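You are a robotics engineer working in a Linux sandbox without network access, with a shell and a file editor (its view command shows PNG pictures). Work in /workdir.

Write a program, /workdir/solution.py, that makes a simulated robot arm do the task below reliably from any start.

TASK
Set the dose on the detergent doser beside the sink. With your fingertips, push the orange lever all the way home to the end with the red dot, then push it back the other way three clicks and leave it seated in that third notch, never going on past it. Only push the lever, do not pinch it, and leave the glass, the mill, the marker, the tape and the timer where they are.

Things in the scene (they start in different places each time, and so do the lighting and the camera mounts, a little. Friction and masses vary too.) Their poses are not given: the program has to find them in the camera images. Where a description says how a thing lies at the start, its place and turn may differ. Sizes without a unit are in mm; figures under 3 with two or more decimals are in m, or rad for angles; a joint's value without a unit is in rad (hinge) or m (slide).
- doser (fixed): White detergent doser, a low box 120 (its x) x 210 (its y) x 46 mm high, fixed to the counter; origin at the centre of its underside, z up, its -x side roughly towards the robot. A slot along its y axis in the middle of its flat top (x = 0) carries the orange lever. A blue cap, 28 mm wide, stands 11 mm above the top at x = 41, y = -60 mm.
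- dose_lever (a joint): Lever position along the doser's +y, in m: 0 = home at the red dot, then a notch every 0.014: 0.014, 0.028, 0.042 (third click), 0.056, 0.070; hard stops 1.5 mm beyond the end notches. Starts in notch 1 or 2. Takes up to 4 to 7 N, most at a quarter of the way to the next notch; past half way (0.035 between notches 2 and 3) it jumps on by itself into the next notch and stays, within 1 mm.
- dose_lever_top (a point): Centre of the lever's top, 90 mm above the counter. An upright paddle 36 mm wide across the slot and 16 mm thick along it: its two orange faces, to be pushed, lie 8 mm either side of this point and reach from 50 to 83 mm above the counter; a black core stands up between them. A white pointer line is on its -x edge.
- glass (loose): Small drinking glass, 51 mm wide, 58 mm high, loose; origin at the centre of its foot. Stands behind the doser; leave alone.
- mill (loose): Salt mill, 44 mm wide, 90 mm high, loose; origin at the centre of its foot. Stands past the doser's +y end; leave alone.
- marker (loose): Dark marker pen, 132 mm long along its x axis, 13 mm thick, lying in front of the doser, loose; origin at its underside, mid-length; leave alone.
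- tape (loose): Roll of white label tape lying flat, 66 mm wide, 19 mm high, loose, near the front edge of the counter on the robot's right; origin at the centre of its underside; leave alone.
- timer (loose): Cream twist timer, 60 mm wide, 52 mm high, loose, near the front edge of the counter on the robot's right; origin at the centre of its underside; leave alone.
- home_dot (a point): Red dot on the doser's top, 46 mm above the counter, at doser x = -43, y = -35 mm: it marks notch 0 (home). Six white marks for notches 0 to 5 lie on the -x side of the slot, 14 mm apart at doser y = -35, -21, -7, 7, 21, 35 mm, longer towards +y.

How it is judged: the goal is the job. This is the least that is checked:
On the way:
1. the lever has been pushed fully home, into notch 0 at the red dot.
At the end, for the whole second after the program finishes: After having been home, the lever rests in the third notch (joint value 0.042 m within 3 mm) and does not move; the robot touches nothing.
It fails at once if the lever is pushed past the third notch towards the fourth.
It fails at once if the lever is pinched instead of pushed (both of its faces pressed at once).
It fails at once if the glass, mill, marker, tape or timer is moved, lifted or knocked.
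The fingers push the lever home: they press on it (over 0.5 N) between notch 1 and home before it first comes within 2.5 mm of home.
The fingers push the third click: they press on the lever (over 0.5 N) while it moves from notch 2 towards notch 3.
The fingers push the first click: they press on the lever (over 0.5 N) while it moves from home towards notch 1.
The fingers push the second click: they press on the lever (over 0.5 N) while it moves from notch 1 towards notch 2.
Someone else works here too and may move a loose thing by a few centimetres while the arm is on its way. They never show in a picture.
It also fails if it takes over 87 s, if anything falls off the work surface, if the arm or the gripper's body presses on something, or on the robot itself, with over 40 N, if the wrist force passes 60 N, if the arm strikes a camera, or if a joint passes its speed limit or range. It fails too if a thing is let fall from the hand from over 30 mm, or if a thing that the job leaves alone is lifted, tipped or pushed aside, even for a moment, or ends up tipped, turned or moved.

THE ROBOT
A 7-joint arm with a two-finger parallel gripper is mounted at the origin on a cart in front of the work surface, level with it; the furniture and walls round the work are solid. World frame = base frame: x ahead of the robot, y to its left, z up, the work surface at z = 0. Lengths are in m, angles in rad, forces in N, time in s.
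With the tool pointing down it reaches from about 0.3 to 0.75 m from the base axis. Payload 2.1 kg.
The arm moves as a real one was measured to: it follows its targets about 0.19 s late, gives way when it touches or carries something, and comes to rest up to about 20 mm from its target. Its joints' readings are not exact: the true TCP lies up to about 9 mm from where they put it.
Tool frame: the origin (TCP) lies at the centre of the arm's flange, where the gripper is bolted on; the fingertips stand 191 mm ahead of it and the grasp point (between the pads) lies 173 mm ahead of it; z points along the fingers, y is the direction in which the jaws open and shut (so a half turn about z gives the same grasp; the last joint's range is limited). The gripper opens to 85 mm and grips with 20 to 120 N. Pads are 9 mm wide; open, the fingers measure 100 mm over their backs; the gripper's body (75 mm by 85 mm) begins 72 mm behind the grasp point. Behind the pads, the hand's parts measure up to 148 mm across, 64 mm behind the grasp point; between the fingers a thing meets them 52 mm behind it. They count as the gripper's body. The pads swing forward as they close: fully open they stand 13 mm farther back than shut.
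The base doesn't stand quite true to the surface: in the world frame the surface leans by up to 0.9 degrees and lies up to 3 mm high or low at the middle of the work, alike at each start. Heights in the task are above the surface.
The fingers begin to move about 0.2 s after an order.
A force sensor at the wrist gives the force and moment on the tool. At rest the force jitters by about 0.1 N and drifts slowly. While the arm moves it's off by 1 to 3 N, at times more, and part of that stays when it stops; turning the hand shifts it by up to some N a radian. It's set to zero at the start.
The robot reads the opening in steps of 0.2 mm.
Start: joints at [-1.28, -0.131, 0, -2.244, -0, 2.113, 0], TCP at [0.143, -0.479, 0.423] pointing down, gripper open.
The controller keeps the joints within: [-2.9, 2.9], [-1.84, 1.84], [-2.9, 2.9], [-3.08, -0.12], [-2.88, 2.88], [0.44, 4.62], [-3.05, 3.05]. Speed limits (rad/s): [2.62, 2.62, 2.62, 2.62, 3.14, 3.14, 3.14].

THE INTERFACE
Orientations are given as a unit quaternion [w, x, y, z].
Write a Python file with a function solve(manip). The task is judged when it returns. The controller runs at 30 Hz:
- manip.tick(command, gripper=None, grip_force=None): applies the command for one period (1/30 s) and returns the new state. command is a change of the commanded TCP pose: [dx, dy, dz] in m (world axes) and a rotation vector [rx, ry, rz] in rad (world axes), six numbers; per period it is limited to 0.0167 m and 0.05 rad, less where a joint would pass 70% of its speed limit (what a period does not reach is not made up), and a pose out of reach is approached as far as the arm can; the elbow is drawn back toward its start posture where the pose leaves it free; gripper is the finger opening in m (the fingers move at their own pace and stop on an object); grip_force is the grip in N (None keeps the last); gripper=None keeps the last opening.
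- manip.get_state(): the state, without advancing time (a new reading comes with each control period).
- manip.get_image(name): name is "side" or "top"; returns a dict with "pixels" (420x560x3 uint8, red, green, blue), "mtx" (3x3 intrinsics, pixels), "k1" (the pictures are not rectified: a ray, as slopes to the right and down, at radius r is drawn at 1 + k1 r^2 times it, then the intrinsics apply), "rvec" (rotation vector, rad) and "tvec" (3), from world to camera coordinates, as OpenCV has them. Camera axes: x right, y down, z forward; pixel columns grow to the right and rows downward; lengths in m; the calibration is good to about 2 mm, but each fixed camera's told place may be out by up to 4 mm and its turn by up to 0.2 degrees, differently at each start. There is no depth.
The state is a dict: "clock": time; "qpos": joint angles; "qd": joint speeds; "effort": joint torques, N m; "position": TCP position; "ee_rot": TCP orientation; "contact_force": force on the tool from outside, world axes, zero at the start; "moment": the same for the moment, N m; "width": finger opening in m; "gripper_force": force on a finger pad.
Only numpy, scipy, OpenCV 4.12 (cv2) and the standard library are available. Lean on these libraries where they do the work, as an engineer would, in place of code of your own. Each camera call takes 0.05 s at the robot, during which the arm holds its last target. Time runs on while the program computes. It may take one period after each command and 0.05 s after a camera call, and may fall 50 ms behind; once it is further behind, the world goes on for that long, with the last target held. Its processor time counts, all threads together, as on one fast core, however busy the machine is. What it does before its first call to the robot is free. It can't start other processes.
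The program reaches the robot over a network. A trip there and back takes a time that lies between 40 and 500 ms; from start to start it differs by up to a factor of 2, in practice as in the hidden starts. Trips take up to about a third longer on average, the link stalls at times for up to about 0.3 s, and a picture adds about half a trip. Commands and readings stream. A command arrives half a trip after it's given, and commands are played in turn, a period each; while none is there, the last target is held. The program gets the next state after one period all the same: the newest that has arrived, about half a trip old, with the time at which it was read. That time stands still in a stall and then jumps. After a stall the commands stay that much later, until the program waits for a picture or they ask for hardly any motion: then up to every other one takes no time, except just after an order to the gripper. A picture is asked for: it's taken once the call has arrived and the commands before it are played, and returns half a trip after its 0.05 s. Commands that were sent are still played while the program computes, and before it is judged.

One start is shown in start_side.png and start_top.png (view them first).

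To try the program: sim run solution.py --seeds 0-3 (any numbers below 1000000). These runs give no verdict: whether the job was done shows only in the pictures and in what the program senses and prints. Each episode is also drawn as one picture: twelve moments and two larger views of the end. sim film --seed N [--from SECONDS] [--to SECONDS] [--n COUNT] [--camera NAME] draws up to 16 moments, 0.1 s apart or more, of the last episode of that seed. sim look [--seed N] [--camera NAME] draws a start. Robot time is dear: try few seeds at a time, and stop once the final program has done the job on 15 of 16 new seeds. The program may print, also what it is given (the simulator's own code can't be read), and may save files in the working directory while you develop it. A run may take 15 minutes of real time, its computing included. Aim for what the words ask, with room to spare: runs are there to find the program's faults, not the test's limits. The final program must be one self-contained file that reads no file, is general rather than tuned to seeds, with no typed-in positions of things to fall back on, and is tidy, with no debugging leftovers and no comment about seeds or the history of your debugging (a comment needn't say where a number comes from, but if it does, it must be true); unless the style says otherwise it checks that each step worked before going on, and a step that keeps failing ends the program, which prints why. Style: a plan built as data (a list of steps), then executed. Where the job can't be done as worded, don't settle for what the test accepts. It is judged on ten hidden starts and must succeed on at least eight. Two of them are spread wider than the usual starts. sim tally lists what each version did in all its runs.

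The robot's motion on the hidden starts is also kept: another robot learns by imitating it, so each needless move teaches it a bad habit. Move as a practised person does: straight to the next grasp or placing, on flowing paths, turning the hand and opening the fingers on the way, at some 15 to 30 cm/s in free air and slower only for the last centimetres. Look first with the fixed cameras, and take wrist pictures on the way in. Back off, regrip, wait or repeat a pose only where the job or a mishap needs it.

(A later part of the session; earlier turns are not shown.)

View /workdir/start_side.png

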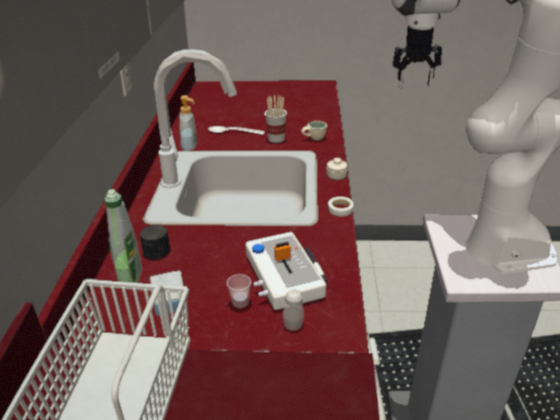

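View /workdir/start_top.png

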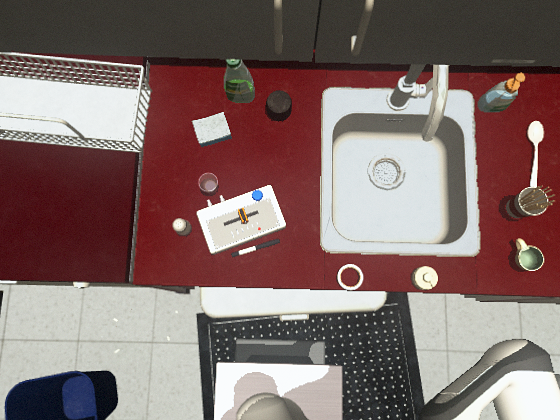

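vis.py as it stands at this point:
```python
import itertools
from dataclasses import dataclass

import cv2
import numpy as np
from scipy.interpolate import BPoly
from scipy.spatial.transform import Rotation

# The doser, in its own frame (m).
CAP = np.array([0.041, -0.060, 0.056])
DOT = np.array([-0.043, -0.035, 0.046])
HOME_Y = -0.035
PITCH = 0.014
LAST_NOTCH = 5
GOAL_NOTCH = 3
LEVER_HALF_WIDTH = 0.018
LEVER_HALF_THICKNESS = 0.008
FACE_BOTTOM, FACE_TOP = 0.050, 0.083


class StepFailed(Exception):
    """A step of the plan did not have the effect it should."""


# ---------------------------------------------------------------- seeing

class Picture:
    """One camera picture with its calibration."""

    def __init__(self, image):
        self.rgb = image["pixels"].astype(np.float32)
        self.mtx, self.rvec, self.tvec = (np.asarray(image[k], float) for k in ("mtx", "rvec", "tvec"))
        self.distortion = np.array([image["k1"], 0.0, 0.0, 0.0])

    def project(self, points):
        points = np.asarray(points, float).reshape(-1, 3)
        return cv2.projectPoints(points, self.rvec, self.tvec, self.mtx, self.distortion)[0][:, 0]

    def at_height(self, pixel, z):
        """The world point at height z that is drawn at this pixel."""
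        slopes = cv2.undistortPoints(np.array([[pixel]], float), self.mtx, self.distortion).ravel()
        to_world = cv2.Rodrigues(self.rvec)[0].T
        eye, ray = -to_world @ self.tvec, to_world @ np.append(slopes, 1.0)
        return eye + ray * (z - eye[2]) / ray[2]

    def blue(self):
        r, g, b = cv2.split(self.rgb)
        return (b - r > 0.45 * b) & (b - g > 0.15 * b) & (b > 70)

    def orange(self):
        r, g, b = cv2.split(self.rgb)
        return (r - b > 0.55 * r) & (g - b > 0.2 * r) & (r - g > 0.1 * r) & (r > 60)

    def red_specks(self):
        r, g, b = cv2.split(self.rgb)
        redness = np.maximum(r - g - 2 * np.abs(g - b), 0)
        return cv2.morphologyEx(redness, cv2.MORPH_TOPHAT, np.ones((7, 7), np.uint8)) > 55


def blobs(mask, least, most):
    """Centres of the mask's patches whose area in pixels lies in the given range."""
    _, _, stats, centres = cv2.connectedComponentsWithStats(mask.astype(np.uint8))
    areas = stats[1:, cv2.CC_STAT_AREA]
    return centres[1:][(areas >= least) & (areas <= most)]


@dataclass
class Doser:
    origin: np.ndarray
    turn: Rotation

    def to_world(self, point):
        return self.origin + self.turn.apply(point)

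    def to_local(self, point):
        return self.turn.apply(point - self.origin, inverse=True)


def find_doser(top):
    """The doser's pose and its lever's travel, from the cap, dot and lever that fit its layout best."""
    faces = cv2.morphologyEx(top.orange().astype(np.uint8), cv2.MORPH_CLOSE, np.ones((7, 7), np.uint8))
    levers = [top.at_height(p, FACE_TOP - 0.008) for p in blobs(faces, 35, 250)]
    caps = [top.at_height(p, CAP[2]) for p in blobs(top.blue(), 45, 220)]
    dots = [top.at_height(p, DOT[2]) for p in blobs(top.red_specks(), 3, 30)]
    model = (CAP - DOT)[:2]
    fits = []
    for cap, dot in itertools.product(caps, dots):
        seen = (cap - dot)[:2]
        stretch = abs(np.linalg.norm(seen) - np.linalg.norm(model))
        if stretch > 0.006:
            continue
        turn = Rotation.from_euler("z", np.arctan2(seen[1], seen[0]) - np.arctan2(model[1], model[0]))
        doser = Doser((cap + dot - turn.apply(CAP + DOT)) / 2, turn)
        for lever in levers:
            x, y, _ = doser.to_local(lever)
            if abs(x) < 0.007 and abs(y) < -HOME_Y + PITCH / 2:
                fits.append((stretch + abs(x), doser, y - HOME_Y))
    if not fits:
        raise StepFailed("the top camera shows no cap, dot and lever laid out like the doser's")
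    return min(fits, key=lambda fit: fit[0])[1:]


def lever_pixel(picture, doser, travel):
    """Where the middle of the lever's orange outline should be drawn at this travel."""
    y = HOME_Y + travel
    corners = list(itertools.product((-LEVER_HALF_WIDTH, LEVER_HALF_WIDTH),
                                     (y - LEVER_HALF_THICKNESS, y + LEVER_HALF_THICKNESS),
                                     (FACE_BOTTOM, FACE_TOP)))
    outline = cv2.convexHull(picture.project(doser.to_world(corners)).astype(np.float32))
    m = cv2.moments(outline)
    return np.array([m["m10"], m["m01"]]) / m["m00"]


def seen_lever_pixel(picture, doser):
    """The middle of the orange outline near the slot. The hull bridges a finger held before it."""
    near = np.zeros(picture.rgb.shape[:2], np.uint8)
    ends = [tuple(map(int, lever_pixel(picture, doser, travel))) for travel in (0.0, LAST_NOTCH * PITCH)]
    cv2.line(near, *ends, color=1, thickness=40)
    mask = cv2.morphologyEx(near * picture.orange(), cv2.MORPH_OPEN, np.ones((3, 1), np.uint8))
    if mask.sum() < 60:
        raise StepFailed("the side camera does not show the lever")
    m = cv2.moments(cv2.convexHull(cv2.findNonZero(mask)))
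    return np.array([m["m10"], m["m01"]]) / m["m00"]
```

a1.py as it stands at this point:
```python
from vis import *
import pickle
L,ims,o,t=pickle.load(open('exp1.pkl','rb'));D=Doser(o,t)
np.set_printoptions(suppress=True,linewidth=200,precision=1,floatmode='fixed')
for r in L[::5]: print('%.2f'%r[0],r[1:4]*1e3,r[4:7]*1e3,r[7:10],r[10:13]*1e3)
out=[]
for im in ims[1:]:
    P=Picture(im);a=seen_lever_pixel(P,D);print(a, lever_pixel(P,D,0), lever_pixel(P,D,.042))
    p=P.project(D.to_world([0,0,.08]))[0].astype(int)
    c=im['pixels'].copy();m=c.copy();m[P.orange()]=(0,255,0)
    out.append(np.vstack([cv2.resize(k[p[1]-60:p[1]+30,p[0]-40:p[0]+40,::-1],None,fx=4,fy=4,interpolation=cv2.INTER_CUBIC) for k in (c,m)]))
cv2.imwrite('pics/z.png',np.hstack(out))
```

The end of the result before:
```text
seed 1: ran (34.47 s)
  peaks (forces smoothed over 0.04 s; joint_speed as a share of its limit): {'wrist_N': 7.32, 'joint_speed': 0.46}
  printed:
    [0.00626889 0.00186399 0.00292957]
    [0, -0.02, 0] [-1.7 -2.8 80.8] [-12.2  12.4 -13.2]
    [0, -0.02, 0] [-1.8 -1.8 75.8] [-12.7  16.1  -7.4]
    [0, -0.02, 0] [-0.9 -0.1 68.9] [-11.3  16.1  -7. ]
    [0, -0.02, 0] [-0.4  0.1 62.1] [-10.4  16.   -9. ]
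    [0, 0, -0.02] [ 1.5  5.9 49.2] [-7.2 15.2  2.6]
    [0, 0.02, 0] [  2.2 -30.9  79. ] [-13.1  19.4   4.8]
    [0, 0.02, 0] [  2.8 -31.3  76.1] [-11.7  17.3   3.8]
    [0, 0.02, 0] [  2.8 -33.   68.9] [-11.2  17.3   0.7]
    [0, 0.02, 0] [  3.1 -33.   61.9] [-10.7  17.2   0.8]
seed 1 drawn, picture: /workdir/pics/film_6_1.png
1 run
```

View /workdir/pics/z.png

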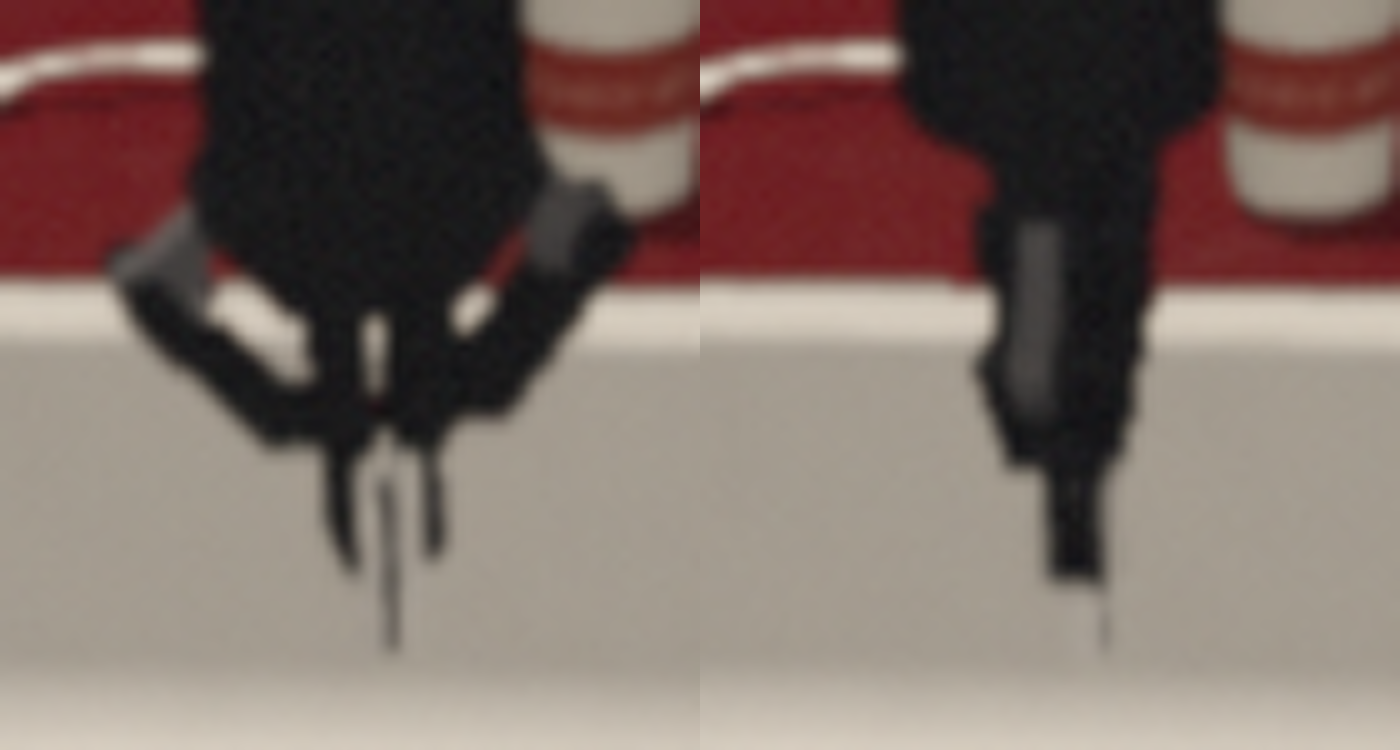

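```bash
cd /workdir; cat > solution.py <<'E'
"""Set the detergent doser: push its lever home, then three clicks back, with shut fingertips.

The arm is soft: pushing against a notch winds it up like a spring, and after the click that
spring would carry the lever on towards the next notch. So the first two clicks are one steady
push, which also measures how hard a click is, and the third is a short nudge that is taken back
while the lever is still jumping into its notch.

Positions and forces are in the doser's frame (y along the slot), in m and N.
"""
import itertools
from dataclasses import dataclass
from typing import Callable, Optional

import cv2
import numpy as np
from scipy.ndimage import uniform_filter1d
from scipy.signal import convolve
from scipy.spatial.transform import Rotation

# The doser.
CAP = np.array([0.041, -0.060, 0.056])
DOT = np.array([-0.043, -0.035, 0.046])
HOME_Y = -0.035
PITCH = 0.014
GOAL_NOTCH = 3
LAST_NOTCH = 5
LEVER_HALF_WIDTH = 0.018
LEVER_HALF_THICKNESS = 0.008
FACE_BOTTOM, FACE_TOP = 0.050, 0.083

# The robot.
PERIOD = 1 / 30
LARGEST_STEP = 0.015            # of the target, per period
FINGERTIP = np.array([0.0, 0.0, 0.191])
HAND_DOWN = Rotation.from_matrix([[0, -1, 0], [-1, 0, 0], [0, 0, -1]])  # jaws across the slot
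TOUCH_DISTANCE = 0.017          # from the lever's middle to the fingers' middle when they touch
ARM_STIFFNESS = 360.0           # N/m at the fingertips, along the slot

# The motion.
PUSH_HEIGHT, CLEAR_HEIGHT, PARK_HEIGHT = 0.065, 0.125, 0.150
TRAVEL_SPEED, NEAR_SPEED = 0.28, 0.15
HOME_SPEED, CLICK_SPEED, CREEP_SPEED = 0.04, 0.025, 0.006
TOUCH_FORCE, BUMP_FORCE, MOST_FORCE = 2.0, 10.0, 18.0
HARDEST_POINT = 0.004           # finger travel from a notch to where the click is hardest
NUDGE = np.array([0.004, 0.014, 0.013, 0.012, 0.011])  # targets past the breakaway, a period each


class StepFailed(Exception):
    """A step did not have the effect it should; it may be tried again."""


class JobSpoilt(Exception):
    """Something went wrong that trying again cannot put right."""


# ---------------------------------------------------------------- seeing

E
python3 - <<'E'
v=open('/workdir/vis.py').read()
v=v[v.index('class Picture'):]
v=v.replace(' The hull bridges a finger held before it.','')
open('/workdir/solution.py','a').write(v)
E
cat >> solution.py <<'E'


# ---------------------------------------------------------------- moving

def tool_turn(state):
    return Rotation.from_quat(np.roll(state["ee_rot"], -1))


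def flowing_path(points, speeds):
    """One point per period along straight legs at their speeds, with ends and corners eased."""
    points = np.asarray(points, float)
    lengths = np.linalg.norm(np.diff(points, axis=0), axis=1)
    knots = np.append(0.0, np.cumsum(lengths / speeds))
    times = np.arange(0.0, knots[-1] + PERIOD, PERIOD)
    path = np.column_stack([np.interp(times, knots, axis) for axis in points.T])
    easing = np.hanning(round(8 + 50 * max(speeds)))[1:-1, None]
    padded = np.pad(path, ((len(easing) - 2, len(easing) - 1), (0, 0)), mode="edge")
    return convolve(padded, easing / easing.sum(), mode="valid", method="direct")


class Hand:
    """Commands the fingertips and keeps their latest reading."""

    def __init__(self, manip, doser):
        self.manip, self.doser = manip, doser
        self.state = manip.get_state()
        self.sent_position = np.array(self.state["position"])
        self.sent_turn = self.turn = tool_turn(self.state)
        self.targets = [self.tip]
        self.forces = [np.zeros(3)]
        self.force_zero = np.zeros(3)
        self.trim = np.zeros(3)
        self.trimming = True
        self.fresh = True
        self.gripper_order = None

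    @property
    def tip(self):
        return self.doser.to_local(self.state["position"] + tool_turn(self.state).apply(FINGERTIP))

    @property
    def target(self):
        return self.targets[-1]

    def force(self, readings=2):
        return np.mean(self.forces[-readings:], axis=0) - self.force_zero

    def zero_force(self):
        self.force_zero = np.median(self.forces[-7:], axis=0)

    def tick(self, target):
        self.targets.append(np.array(target, float))
        if self.trimming:
            # Take out the arm's resting error across the slot and in height.
            steady = np.ptp(self.targets[-12:], axis=0) < 0.003
            error = (self.target - self.tip) * steady * [1, 0, 1]
            self.trim = np.clip(self.trim + 1.2 * PERIOD * error, -0.02, 0.02)
        position = self.doser.to_world(self.target + self.trim) - self.turn.apply(FINGERTIP)
        command = np.append(position - self.sent_position, (self.turn * self.sent_turn.inv()).as_rotvec())
        state = self.manip.tick(command, gripper=self.gripper_order)
        self.sent_position, self.sent_turn, self.gripper_order = position, self.turn, None
        self.fresh = state["clock"] > self.state["clock"]
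        self.state = state
        if self.fresh:
            self.forces.append(self.doser.turn.apply(state["contact_force"], inverse=True))

    def aim(self, y):
        """One period with the target moved along the slot, as far towards y as it may go."""
        self.tick(self.target + [0.0, np.clip(y - self.target[1], -LARGEST_STEP, LARGEST_STEP), 0.0])

    def slide(self, speed):
        """One period along the slot; the target stands still while the readings are stalled."""
        self.aim(self.target[1] + speed * PERIOD * self.fresh)

    def hold(self, readings):
        while readings > 0:
            self.tick(self.target)
            readings -= self.fresh

    def travel(self, legs):
        """Go through (point, speed) legs in free air, turning the hand square to the lever on the way."""
        points, speeds = zip(*legs)
        path = flowing_path([self.target, *points], speeds)
        first_turn = self.turn
        swing = (self.doser.turn * HAND_DOWN * first_turn.inv()).as_rotvec()
        shares = np.sin(np.minimum(np.linspace(0.0, 1.25, len(path)), 1.0) * np.pi / 2) ** 2
        self.trimming = True
        for point, share in zip(path, shares):
            self.turn = Rotation.from_rotvec(share * swing) * first_turn
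            self.tick(point)
            if self.force()[2] > BUMP_FORCE:
                raise StepFailed("the fingertips came down on something")
        for _ in range(60):
            if np.all(np.abs(self.tip - self.target) < [0.012, 0.020, 0.010]):
                return
            self.hold(1)
        raise StepFailed("the hand did not arrive")


# ---------------------------------------------------------------- the steps

class Job:
    """The steps, and what they have learnt so far."""

    def __init__(self, manip):
        self.manip = manip
        self.doser = self.hand = None
        self.side_shift = None      # the side camera's error at the lever, in pixels
        self.notch = None           # where the lever was last known to rest
        self.home_y = HOME_Y        # the home notch, as the arm's own readings have it
        self.click_force = None     # the most that a click takes
        self.nudge_extra = 0.0

    def touch_y(self, side, notch):
        """Where the fingertips are when they touch the +y or -y side of the lever in a notch."""
        return self.home_y + notch * PITCH + side * TOUCH_DISTANCE

    def read_notch(self):
        """The notch that the side camera shows the lever seated in."""
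        side = Picture(self.manip.get_image("side"))
        home = lever_pixel(side, self.doser, 0.0)
        per_notch = (lever_pixel(side, self.doser, GOAL_NOTCH * PITCH) - home) / GOAL_NOTCH
        notches = (seen_lever_pixel(side, self.doser) - self.side_shift - home) @ per_notch / (per_notch @ per_notch)
        if abs(notches - round(notches)) > 0.35:
            raise StepFailed(f"the lever shows between notches, at {notches:.1f}")
        self.notch = round(notches)
        if self.notch > GOAL_NOTCH:
            raise JobSpoilt("the lever has gone past the third notch")
        return self.notch

    def look(self):
        top, side = (Picture(self.manip.get_image(name)) for name in ("top", "side"))
        doser, travel = find_doser(top)
        self.notch = round(travel / PITCH)
        if abs(travel - self.notch * PITCH) > 0.005:
            raise StepFailed("the lever shows between notches")
        # Across the side camera's line of sight, which runs along world y, average the two cameras.
        seen = seen_lever_pixel(side, doser)
        expected = lever_pixel(side, doser, self.notch * PITCH)
        height = (FACE_BOTTOM + FACE_TOP) / 2
        doser.origin[0] += (side.at_height(seen, height) - side.at_height(expected, height))[0] / 2
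        self.side_shift = seen - lever_pixel(side, doser, self.notch * PITCH)
        self.doser, self.hand = doser, Hand(self.manip, doser)

    def legs_up(self, height):
        """The legs that ease the fingertips off the lever and raise them, if they are low."""
        _, y, z = self.hand.tip
        if z > height:
            return []
        side = np.sign(y - self.touch_y(0, self.notch))
        y = side * max(side * y, side * self.touch_y(side, self.notch) + 0.008)
        return [((0.0, y, z), NEAR_SPEED), ((0.0, y, height), NEAR_SPEED)]

    def go_beside(self, side, gap):
        """Arc over the lever and down, to stand with shut fingers a gap away from one of its faces."""
        hand, y = self.hand, self.touch_y(side, self.notch) + side * gap
        if hand.state["width"] > 0.005:
            hand.gripper_order = 0.0
        legs = self.legs_up(CLEAR_HEIGHT)
        legs.append(((0.0, y, CLEAR_HEIGHT), NEAR_SPEED if legs else TRAVEL_SPEED))
        hand.travel(legs + [((0.0, y, PUSH_HEIGHT), 0.7 * NEAR_SPEED)])
        if hand.state["width"] > 0.005:
            raise StepFailed("the fingers did not shut")

    def meet_lever(self, side, speed):
        """Slide up to the lever until it is felt, and take that as its place."""
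        hand, expected = self.hand, self.touch_y(side, self.notch)
        hand.zero_force()
        while side * hand.force()[1] < TOUCH_FORCE:
            if side * (expected - hand.target[1]) > 0.045:
                raise StepFailed("the fingertips did not meet the lever")
            hand.slide(-side * speed)
        hand.trimming = False
        self.home_y += hand.tip[1] - expected

    def push_home(self):
        """Push until the lever has gone all the way and resists there."""
        hand = self.hand
        self.meet_lever(+1, HOME_SPEED)
        home = self.touch_y(+1, 0)
        while hand.tip[1] > home + 0.002 or hand.force()[1] < TOUCH_FORCE:
            if hand.force()[1] > MOST_FORCE or hand.target[1] < home - MOST_FORCE / ARM_STIFFNESS:
                break
            hand.slide(-HOME_SPEED)
        if abs(hand.tip[1] - home) > PITCH / 2:
            raise StepFailed(f"the push ended {1000 * (hand.tip[1] - home):+.0f} mm from home")
        self.notch = 0

    def push_two_clicks(self):
        """One steady push from home that ends leaning on the lever, short of the third click."""
        hand = self.hand
        self.meet_lever(-1, CLICK_SPEED)
        start, first_reading = self.touch_y(-1, 0), len(hand.forces) - 1

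        def clicks():
            return int((hand.tip[1] - start) / PITCH + 0.4)

        def push(speed):
            if -hand.force()[1] > MOST_FORCE:
                raise StepFailed("the lever does not give")
            hand.slide(speed)

        while clicks() < 1:
            push(CLICK_SPEED)
        self.notch = 1
        pushes = hand.force_zero[1] - np.array(hand.forces[first_reading:])[:, 1]
        self.click_force = uniform_filter1d(pushes, 3).max()

        # The readings come too late to stop on, so stop half way between two breakaways.
        while hand.target[1] < self.breakaway_y(1) + PITCH / 2 and clicks() < 2:
            push(CLICK_SPEED)
        for waited in range(75):
            if clicks() >= 2:
                self.notch = 2
                return
            push(CREEP_SPEED if waited > 20 else 0.0)
        raise StepFailed("the second click did not come")

    def breakaway_y(self, notch):
        """The target that winds the arm up just enough to push the lever out of a notch."""
        return self.touch_y(-1, notch) + HARDEST_POINT + self.click_force / ARM_STIFFNESS

    def nudge_third_click(self):
        """Nudge the lever over half way and let go, so that it seats itself."""
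        hand, start = self.hand, self.touch_y(-1, 2)
        breakaway = self.breakaway_y(2)
        if self.nudge_extra:
            while hand.target[1] < breakaway - PITCH / 2:
                hand.slide(HOME_SPEED)
            hand.hold(10)
        hand.hold(8)
        if hand.tip[1] - start < PITCH / 2:
            # Joint friction and stiffness vary: see how far the target really leads at this load.
            lead = hand.target[1] - (hand.tip[1] - hand.force(3)[1] / ARM_STIFFNESS)
            for y in breakaway + lead + NUDGE + self.nudge_extra:
                hand.aim(y)
        farthest = start
        for _ in range(10):
            hand.aim(start + HARDEST_POINT)
            farthest = max(farthest, hand.tip[1])
        self.nudge_extra += 0.002
        if farthest - start < 0.75 * PITCH and self.read_notch() < GOAL_NOTCH:
            raise StepFailed("the lever fell back into the second notch")
        self.notch = GOAL_NOTCH

    def withdraw(self):
        self.hand.travel(self.legs_up(PARK_HEIGHT) or [(self.hand.target, NEAR_SPEED)])

    def confirm(self, notch):
        if self.read_notch() != notch:
            raise StepFailed(f"the lever shows in notch {self.notch}, not {notch}")


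# ---------------------------------------------------------------- the plan

@dataclass(frozen=True)
class Step:
    name: str
    action: Callable
    arguments: tuple = ()
    redo_from: Optional[str] = None     # the step to go back to if this one fails; by default itself


PLAN = [
    Step("find the lever", Job.look),
    Step("reach beside the lever", Job.go_beside, (+1, 0.020)),
    Step("push it home", Job.push_home, redo_from="reach beside the lever"),
    Step("cross to its other side", Job.go_beside, (-1, 0.012)),
    Step("see that it is home", Job.confirm, (0,), redo_from="reach beside the lever"),
    Step("push two clicks", Job.push_two_clicks, redo_from="reach beside the lever"),
    Step("nudge the third click", Job.nudge_third_click),
    Step("lift the hand clear", Job.withdraw),
    Step("see that the dose is set", Job.confirm, (GOAL_NOTCH,), redo_from="reach beside the lever"),
]
TRIES = 3


def solve(manip):
    job = Job(manip)
    names = [step.name for step in PLAN]
    failures = dict.fromkeys(names, 0)
    index = 0
    while index < len(PLAN):
        step = PLAN[index]
        try:
            step.action(job, *step.arguments)
            index += 1
        except (StepFailed, JobSpoilt) as why:
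            failures[step.name] += 1
            if isinstance(why, JobSpoilt) or failures[step.name] == TRIES:
                print(f"Stopped at '{step.name}': {why}.")
                return
            print(f"'{step.name}' failed: {why}. Trying again.")
            index = names.index(step.redo_from or step.name)
    print("The lever has been home and now rests in the third notch.")
E
cat > mk.sh <<'X'
cat solution.py > dbg.py; cat >> dbg.py <<'E'

import pickle
_solve=solve
_J=[]
_init=Job.__init__
def __init(self,m): _init(self,m); _J.append(self)
Job.__init__=__init
class W:
    def __init__(s,m): s.m=m;s.log=[];s.ims=[];s.step=0
    def get_state(s): return s.m.get_state()
    def get_image(s,n): im=s.m.get_image(n);s.ims.append(im);return im
    def tick(s,*a,**k):
        st=s.m.tick(*a,**k);s.log.append((s.step,st,_J[-1].hand.target.copy(),_J[-1].hand.trim.copy(),_J[-1].hand.force_zero,_J[-1].home_y));return st
def solve(manip):
    w=W(manip)
    for i,s in enumerate(PLAN):
        def act(j,*a,s=s,i=i): w.step=i; s.action(j,*a)
        PLAN[i]=Step(s.name,act,s.arguments,s.redo_from)
    _solve(w);j=_J[-1];D=j.doser
    L=np.array([np.r_[st['clock'],t,D.to_local(st['position']+tool_turn(st).apply(FINGERTIP)),D.turn.inv().apply(st['contact_force'])-fz,tr,i,hy,st['qpos']] for i,st,t,tr,fz,hy in w.log])
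    k=int(abs(w.ims[0]['tvec'][0])*1e7)
    N=L[L[:,13]==6];seen=[]
    for im in w.ims[1:]:
        P=Picture(im);h=lever_pixel(P,D,0);pn=(lever_pixel(P,D,.042)-h)/42
        seen.append(round(float((seen_lever_pixel(P,D)-j.side_shift-h)@pn/(pn@pn)),1))
    pickle.dump((L,w.ims,D.origin,D.turn,j.click_force),open(f'/workdir/logs/{k}.pkl','wb'))
    print(k,D.origin[:2].round(3),'yaw %.0f click %.1f N yerr %.1f finger max %.1f'%(np.degrees(D.turn.as_rotvec()[2]),j.click_force,(j.home_y-HOME_Y)*1e3,(N[:,5].max()-j.touch_y(-1,0))*1e3),'xz',(N[0,[4,6]]*1e3).round(1),'seen',seen)
E
X
mkdir -p logs; sh mk.sh; sim run dbg.py --seeds 0-3
```

```text
seed 0: ran (14.69 s)
  peaks (forces smoothed over 0.04 s; joint_speed as a share of its limit): {'wrist_N': 13.4, 'joint_speed': 0.31}
  printed:
    The lever has been home and now rests in the third notch.
    6592 [0.526 0.041] yaw -10 click 10.4 N yerr -1.8 finger max 42.0 xz [-3.1 67. ] seen [27.8, -0.4, 40.6]
seed 1: ran (15.83 s)
  peaks (forces smoothed over 0.04 s; joint_speed as a share of its limit): {'wrist_N': 15.48, 'joint_speed': 0.25}
  printed:
    The lever has been home and now rests in the third notch.
    71077 [0.545 0.067] yaw 20 click 11.1 N yerr -8.7 finger max 42.5 xz [ 2.5 62.6] seen [27.8, 1.4, 43.5]
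seed 2: ran (15.39 s)
  peaks (forces smoothed over 0.04 s; joint_speed as a share of its limit): {'wrist_N': 15.87, 'joint_speed': 0.34}
  printed:
    The lever has been home and now rests in the third notch.
    59585 [0.561 0.055] yaw -24 click 12.2 N yerr -2.8 finger max 41.5 xz [-1.7 66.4] seen [13.8, -0.1, 40.3]
seed 3: ran (14.77 s)
  peaks (forces smoothed over 0.04 s; joint_speed as a share of its limit): {'wrist_N': 13.87, 'joint_speed': 0.33}
  printed:
    The lever has been home and now rests in the third notch.
    11955 [0.546 0.044] yaw -19 click 10.5 N yerr 2.5 finger max 41.6 xz [-2.2 66.6] seen [27.8, 0.2, 43.2]
seed 0 drawn, picture: /workdir/pics/film_10_0.png
seed 1 drawn, picture: /workdir/pics/film_10_1.png
seed 2 drawn, picture: /workdir/pics/film_10_2.png
seed 3 drawn, picture: /workdir/pics/film_10_3.png
4 run
```

```bash
cd /workdir; cat > plot.py <<'E'
import pickle,sys,cv2,numpy as np
rows=[]
for k in sys.argv[1:]:
    L=pickle.load(open(f'logs/{k}.pkl','rb'))[0];L=L[L[:,0]>2.5]
    im=np.full((330,1800,3),255,np.uint8);X=(L[:,0]-2.5)*1350/(L[-1,0]-2.5)
    def pl(x,y,c): cv2.polylines(im,[np.c_[x,y].astype(np.int32)],False,c,1,cv2.LINE_AA)
    for v in range(-80,141,20): cv2.line(im,(0,int(210-v*1.4)),(1350,int(210-v*1.4)),(225,)*3 if v else (120,)*3)
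    for t in range(3,int(L[-1,0])+1): x=int((t-2.5)*1350/(L[-1,0]-2.5));cv2.line(im,(x,0),(x,330),(225,)*3);cv2.putText(im,str(t),(x,325),0,.4,(0,0,0))
    for c,col,s in((2,(255,180,120),1e3),(5,(200,0,0),1e3),(4,(0,160,0),1e3),(6,(0,0,0),1e3),(8,(0,0,255),5),(9,(200,0,200),5)): pl(X,210-L[:,c]*s*1.4,col)
    hy=L[-1,14]
    pl(1600+(L[:,5]-hy)*2000,320-(L[:,6]-.03)*2000,(0,0,0))
    for n in (0,2):cv2.rectangle(im,(1584+28*n,200),(1616+28*n,280),(0,140,255))
    rows.append(im);print(k,L[:,15:].min(0).round(2),L[:,15:].max(0).round(2),(np.diff(L[:,0])==0).sum())
cv2.imwrite('pics/z.png',np.vstack(rows))
E
python3 plot.py 6592 71077 59585 11955
```

View /workdir/pics/z.png

View /workdir/pics/film_10_2.png

```text
6592 [-0.8  -0.37  0.01 -2.63 -0.16  2.28  1.08] [ 0.03  0.25  0.62 -2.26  0.2   2.51  1.97] 0
71077 [-0.87 -0.4  -0.   -2.64 -0.16  2.23  0.56] [ 0.08  0.32  0.58 -2.14  0.19  2.47  1.48] 0
59585 [-0.88 -0.34  0.   -2.58 -0.19  2.25  1.1 ] [ 0.06  0.34  0.61 -2.13  0.17  2.5   2.22] 0
11955 [-0.82 -0.34  0.01 -2.59 -0.18  2.28  1.19] [ 0.05  0.31  0.61 -2.18  0.18  2.49  2.13] 0
```

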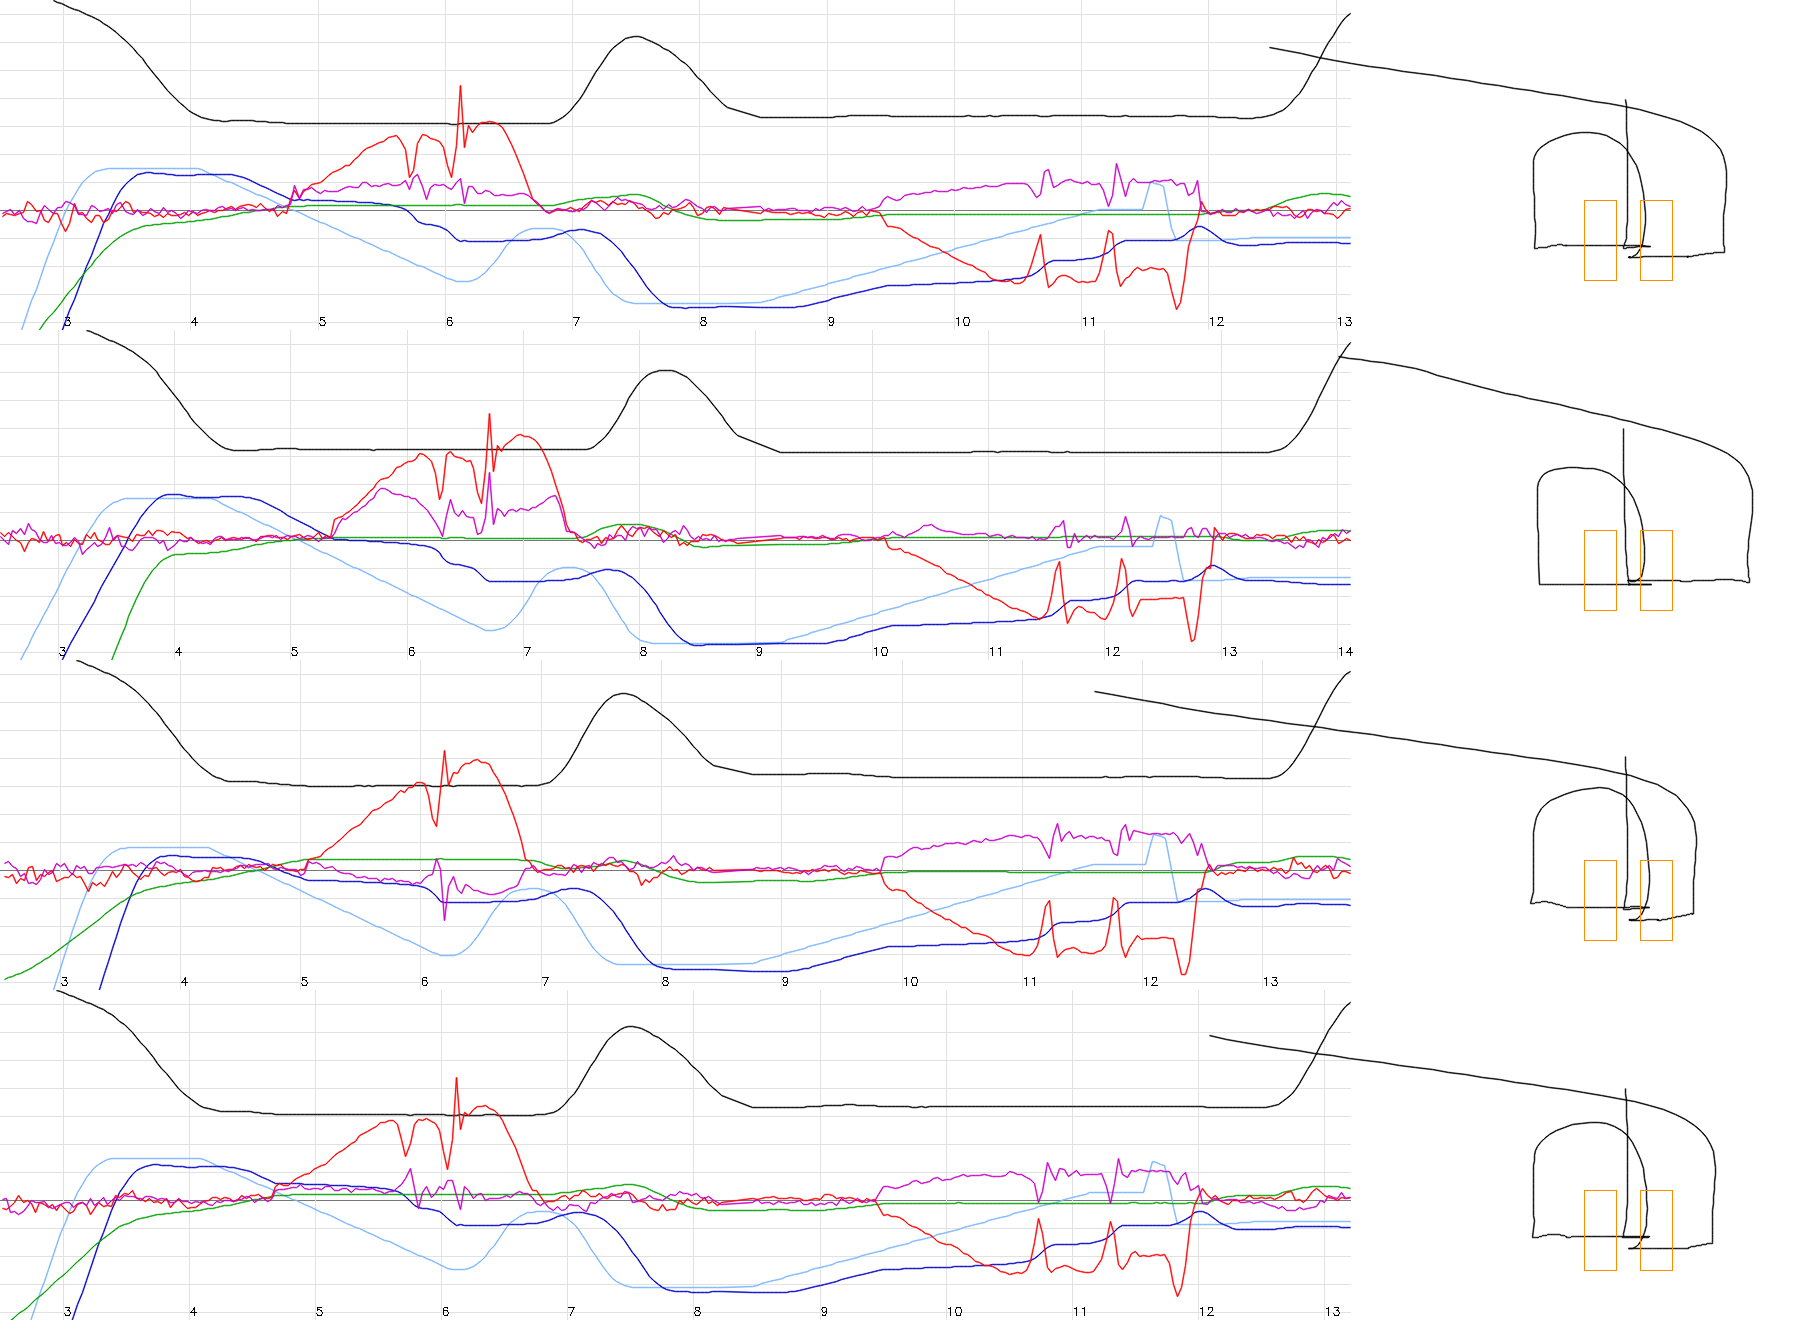

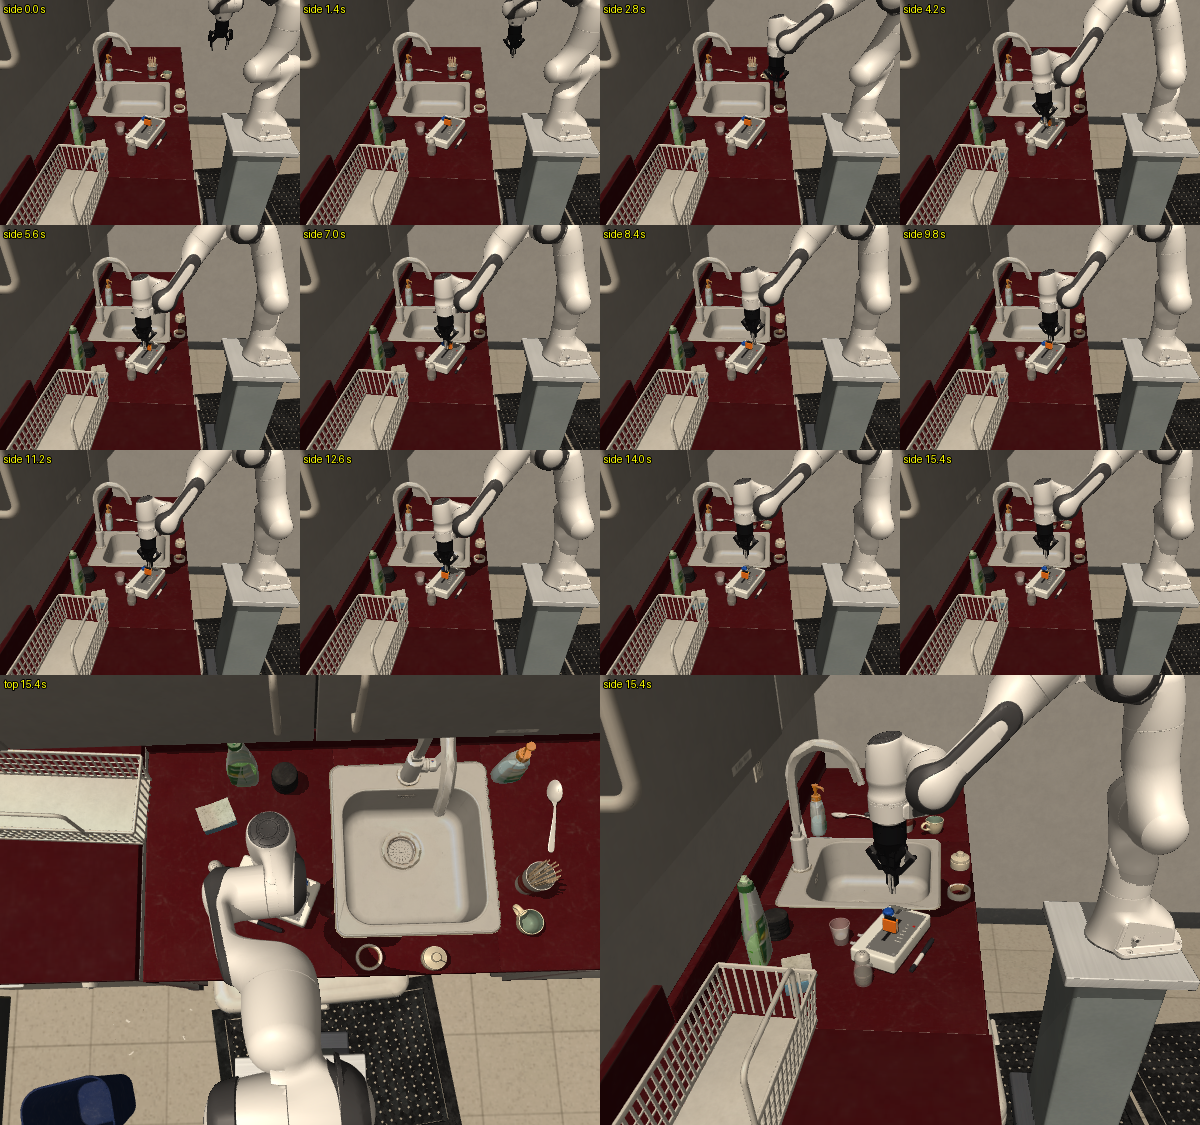

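```bash
cd /workdir; python3 - <<'E'
s=open('solution.py').read()
def rep(a,b):
    global s
    assert s.count(a)==1,a
    s=s.replace(a,b)
rep("2.0, 10.0, 18.0","2.0, 10.0, 22.0")
rep("        self.targets = [self.tip]\n","        self.targets, self.tips = [self.tip], [self.tip]\n")
rep("        if self.fresh:\n","        if self.fresh:\n            self.tips.append(self.tip)\n")
rep("    def zero_force(self):",'''    def slide_speed(self):
        return abs(self.tips[-1][1] - self.tips[-3][1]) / (2 * PERIOD)

    def zero_force(self):''')
rep("while side * hand.force()[1] < TOUCH_FORCE:","while side * hand.force()[1] < TOUCH_FORCE or hand.slide_speed() > speed / 2:")
rep('''            self.tick(point)
            if self.force()[2] > BUMP_FORCE:''','''            self.tick(point)
            if self.force()[2] > BUMP_FORCE and self.tip[2] > point[2] + 0.010:''')
rep('''        hand.travel(legs + [((0.0, y, PUSH_HEIGHT), 0.7 * NEAR_SPEED)])
''','''        try:
            hand.travel(legs + [((0.0, y, PUSH_HEIGHT), 0.7 * NEAR_SPEED)])
        except StepFailed:
            self.home_y += side * gap   # what stops the way down is most likely the lever itself
            raise
''')
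rep('''                print(f"Stopped at '{step.name}': {why}.")
''','''                print(f"Stopped at '{step.name}': {why}.")
                if job.hand:
                    with contextlib.suppress(StepFailed):
                        job.withdraw()
''')
rep("import itertools\n","import contextlib\nimport itertools\n")
rep('''        self.hand.travel(self.legs_up(PARK_HEIGHT) or [(self.hand.target, NEAR_SPEED)])
''','''        legs = self.legs_up(PARK_HEIGHT)
        if legs:
            self.hand.travel(legs)
''')
rep("        if z > height:\n","        if z > CLEAR_HEIGHT:\n")
rep("cv2.moments(cv2.convexHull(cv2.findNonZero(mask)))","cv2.moments(mask, binaryImage=True)")
open('solution.py','w').write(s)
E
cat > tv2.py <<'E'
from solution import *
import pickle,glob
for f in sorted(glob.glob('logs/*.pkl')):
    L,ims,o,t,_=pickle.load(open(f,'rb'));D=Doser(o,t);r=[]
    for im in ims[1:]:
        P=Picture(im);h=lever_pixel(P,D,0);pn=(lever_pixel(P,D,.042)-h)/42
        r.append((seen_lever_pixel(P,D)-h)@pn/(pn@pn))
    print(f,(np.array(r)-r[0]).round(1))
E
python3 tv2.py
mkdir -p looks; for s in $(seq 100 139); do for c in top side; do p=$(sim look --seed $s --camera $c | sed 's/.*: //'); mv $p looks/${c}_$s.png; done; done
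cat > tv3.py <<'E'
from solution import *
import pickle
d=pickle.load(open('data/11955.pkl','rb'));T=[]
for s in range(100,140):
    im=cv2.imread(f'looks/top_{s}.png');P=Picture({**d['top'],'pixels':im[...,::-1]})
    si=cv2.imread(f'looks/side_{s}.png');S=Picture({**d['side'],'pixels':si[...,::-1]})
    try:
        D,tr=find_doser(P)
        def area(m,p,r): u,v=P.project(D.to_world(p))[0].round().astype(int);return m[v-r:v+r+1,u-r:u+r+1]
        r,g,b=cv2.split(P.rgb)
        print(s,D.origin[:2].round(3),np.degrees(D.turn.as_rotvec()[2]).round(),round(tr*1e3,1),'cap',area(P.blue(),CAP,9).sum(),'dot',area(P.red_specks(),DOT,3).sum(),area(r-g-2*abs(g-b),DOT,2).max(),'or',area(P.orange(),[0,tr+HOME_Y,.08],12).sum(),'side',S.orange()[190:300,220:340].sum())
    except StepFailed as e: print(s,e)
    T.append(np.hstack([im[160:280,190:310],si[190:310,220:340]]))
cv2.imwrite('pics/z.png',np.vstack([np.hstack(T[i:i+5]) for i in range(0,40,5)]))
E
python3 tv3.py
```

View /workdir/pics/z.png

```text
logs/11955.pkl [  0.  -27.3  15.7]
logs/59585.pkl [  0.  -14.1  26.9]
logs/6592.pkl [  0.  -28.   13.8]
logs/71077.pkl [  0.  -26.8  16.1]
100 [0.448 0.13 ] -14.0 28.1 cap 83 dot 9 153.0 or 53 side 206
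101 [0.515 0.104] 31.0 27.7 cap 86 dot 7 203.0 or 58 side 205
102 [0.531 0.147] -22.0 27.0 cap 85 dot 6 168.0 or 72 side 179
103 [0.525 0.048] 2.0 14.0 cap 84 dot 7 197.0 or 62 side 176
104 [0.513 0.096] -31.0 28.1 cap 89 dot 7 201.0 or 84 side 173
105 [0.585 0.092] -17.0 13.5 cap 87 dot 4 148.0 or 68 side 194
106 [0.509 0.167] -4.0 13.1 cap 89 dot 8 237.0 or 77 side 210
107 [0.453 0.094] -9.0 27.6 cap 89 dot 8 213.0 or 70 side 195
108 [0.488 0.049] -26.0 13.9 cap 89 dot 9 200.0 or 74 side 179
109 [0.446 0.144] -12.0 28.1 cap 91 dot 8 198.0 or 80 side 212
110 [0.519 0.093] -12.0 14.1 cap 89 dot 7 249.0 or 72 side 208
111 [0.456 0.133] -1.0 28.9 cap 90 dot 9 234.0 or 75 side 224
112 [0.537 0.143] -34.0 13.8 cap 83 dot 8 225.0 or 86 side 193
113 [0.504 0.18 ] 31.0 13.9 cap 83 dot 7 171.0 or 55 side 212
114 [0.604 0.027] -13.0 14.0 cap 90 dot 6 186.0 or 65 side 172
115 [0.489 0.121] -2.0 29.2 cap 85 dot 7 160.0 or 40 side 181
116 [0.552 0.237] 26.0 14.1 cap 87 dot 7 182.0 or 60 side 244
117 [0.459 0.117] -23.0 13.2 cap 87 dot 6 166.0 or 75 side 186
118 [0.565 0.059] -8.0 26.7 cap 87 dot 7 207.0 or 67 side 188
119 [0.479 0.08 ] -15.0 27.8 cap 88 dot 9 155.0 or 71 side 179
120 [0.482 0.05 ] -6.0 27.5 cap 89 dot 7 160.0 or 59 side 180
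121 [0.48  0.104] -10.0 26.8 cap 85 dot 7 204.0 or 61 side 196
122 [0.576 0.049] -25.0 14.2 cap 84 dot 7 164.0 or 60 side 162
123 [0.505 0.122] -26.0 13.7 cap 89 dot 8 231.0 or 73 side 198
124 [0.494 0.169] 28.0 14.1 cap 86 dot 5 219.0 or 64 side 203
125 [0.647 0.022] -2.0 15.6 cap 86 dot 7 180.0 or 43 side 184
126 [0.564 0.15 ] -3.0 13.9 cap 87 dot 7 198.0 or 75 side 213
127 [0.562 0.049] 41.0 29.4 cap 82 dot 7 179.0 or 66 side 194
128 [0.534 0.126] -18.0 13.8 cap 89 dot 7 201.0 or 79 side 192
129 [0.477 0.044] 8.0 28.7 cap 91 dot 9 214.0 or 60 side 164
130 [0.552 0.109] 16.0 13.6 cap 87 dot 5 171.0 or 65 side 195
131 [0.479 0.131] -7.0 27.3 cap 87 dot 8 216.0 or 67 side 208
132 [0.505 0.135] 14.0 27.4 cap 89 dot 7 198.0 or 64 side 212
133 [0.472 0.159] 20.0 27.2 cap 86 dot 8 197.0 or 59 side 225
134 [0.524 0.161] 7.0 15.0 cap 88 dot 6 197.0 or 82 side 217
135 [0.483 0.106] 9.0 27.0 cap 84 dot 9 197.0 or 61 side 237
136 [0.526 0.093] -4.0 26.9 cap 86 dot 7 167.0 or 49 side 205
137 [0.49  0.071] 4.0 14.4 cap 89 dot 5 163.0 or 62 side 53
138 [0.442 0.097] 8.0 13.7 cap 81 dot 8 172.0 or 55 side 197
139 [0.465 0.187] -0.0 27.6 cap 86 dot 8 188.0 or 76 side 232
```

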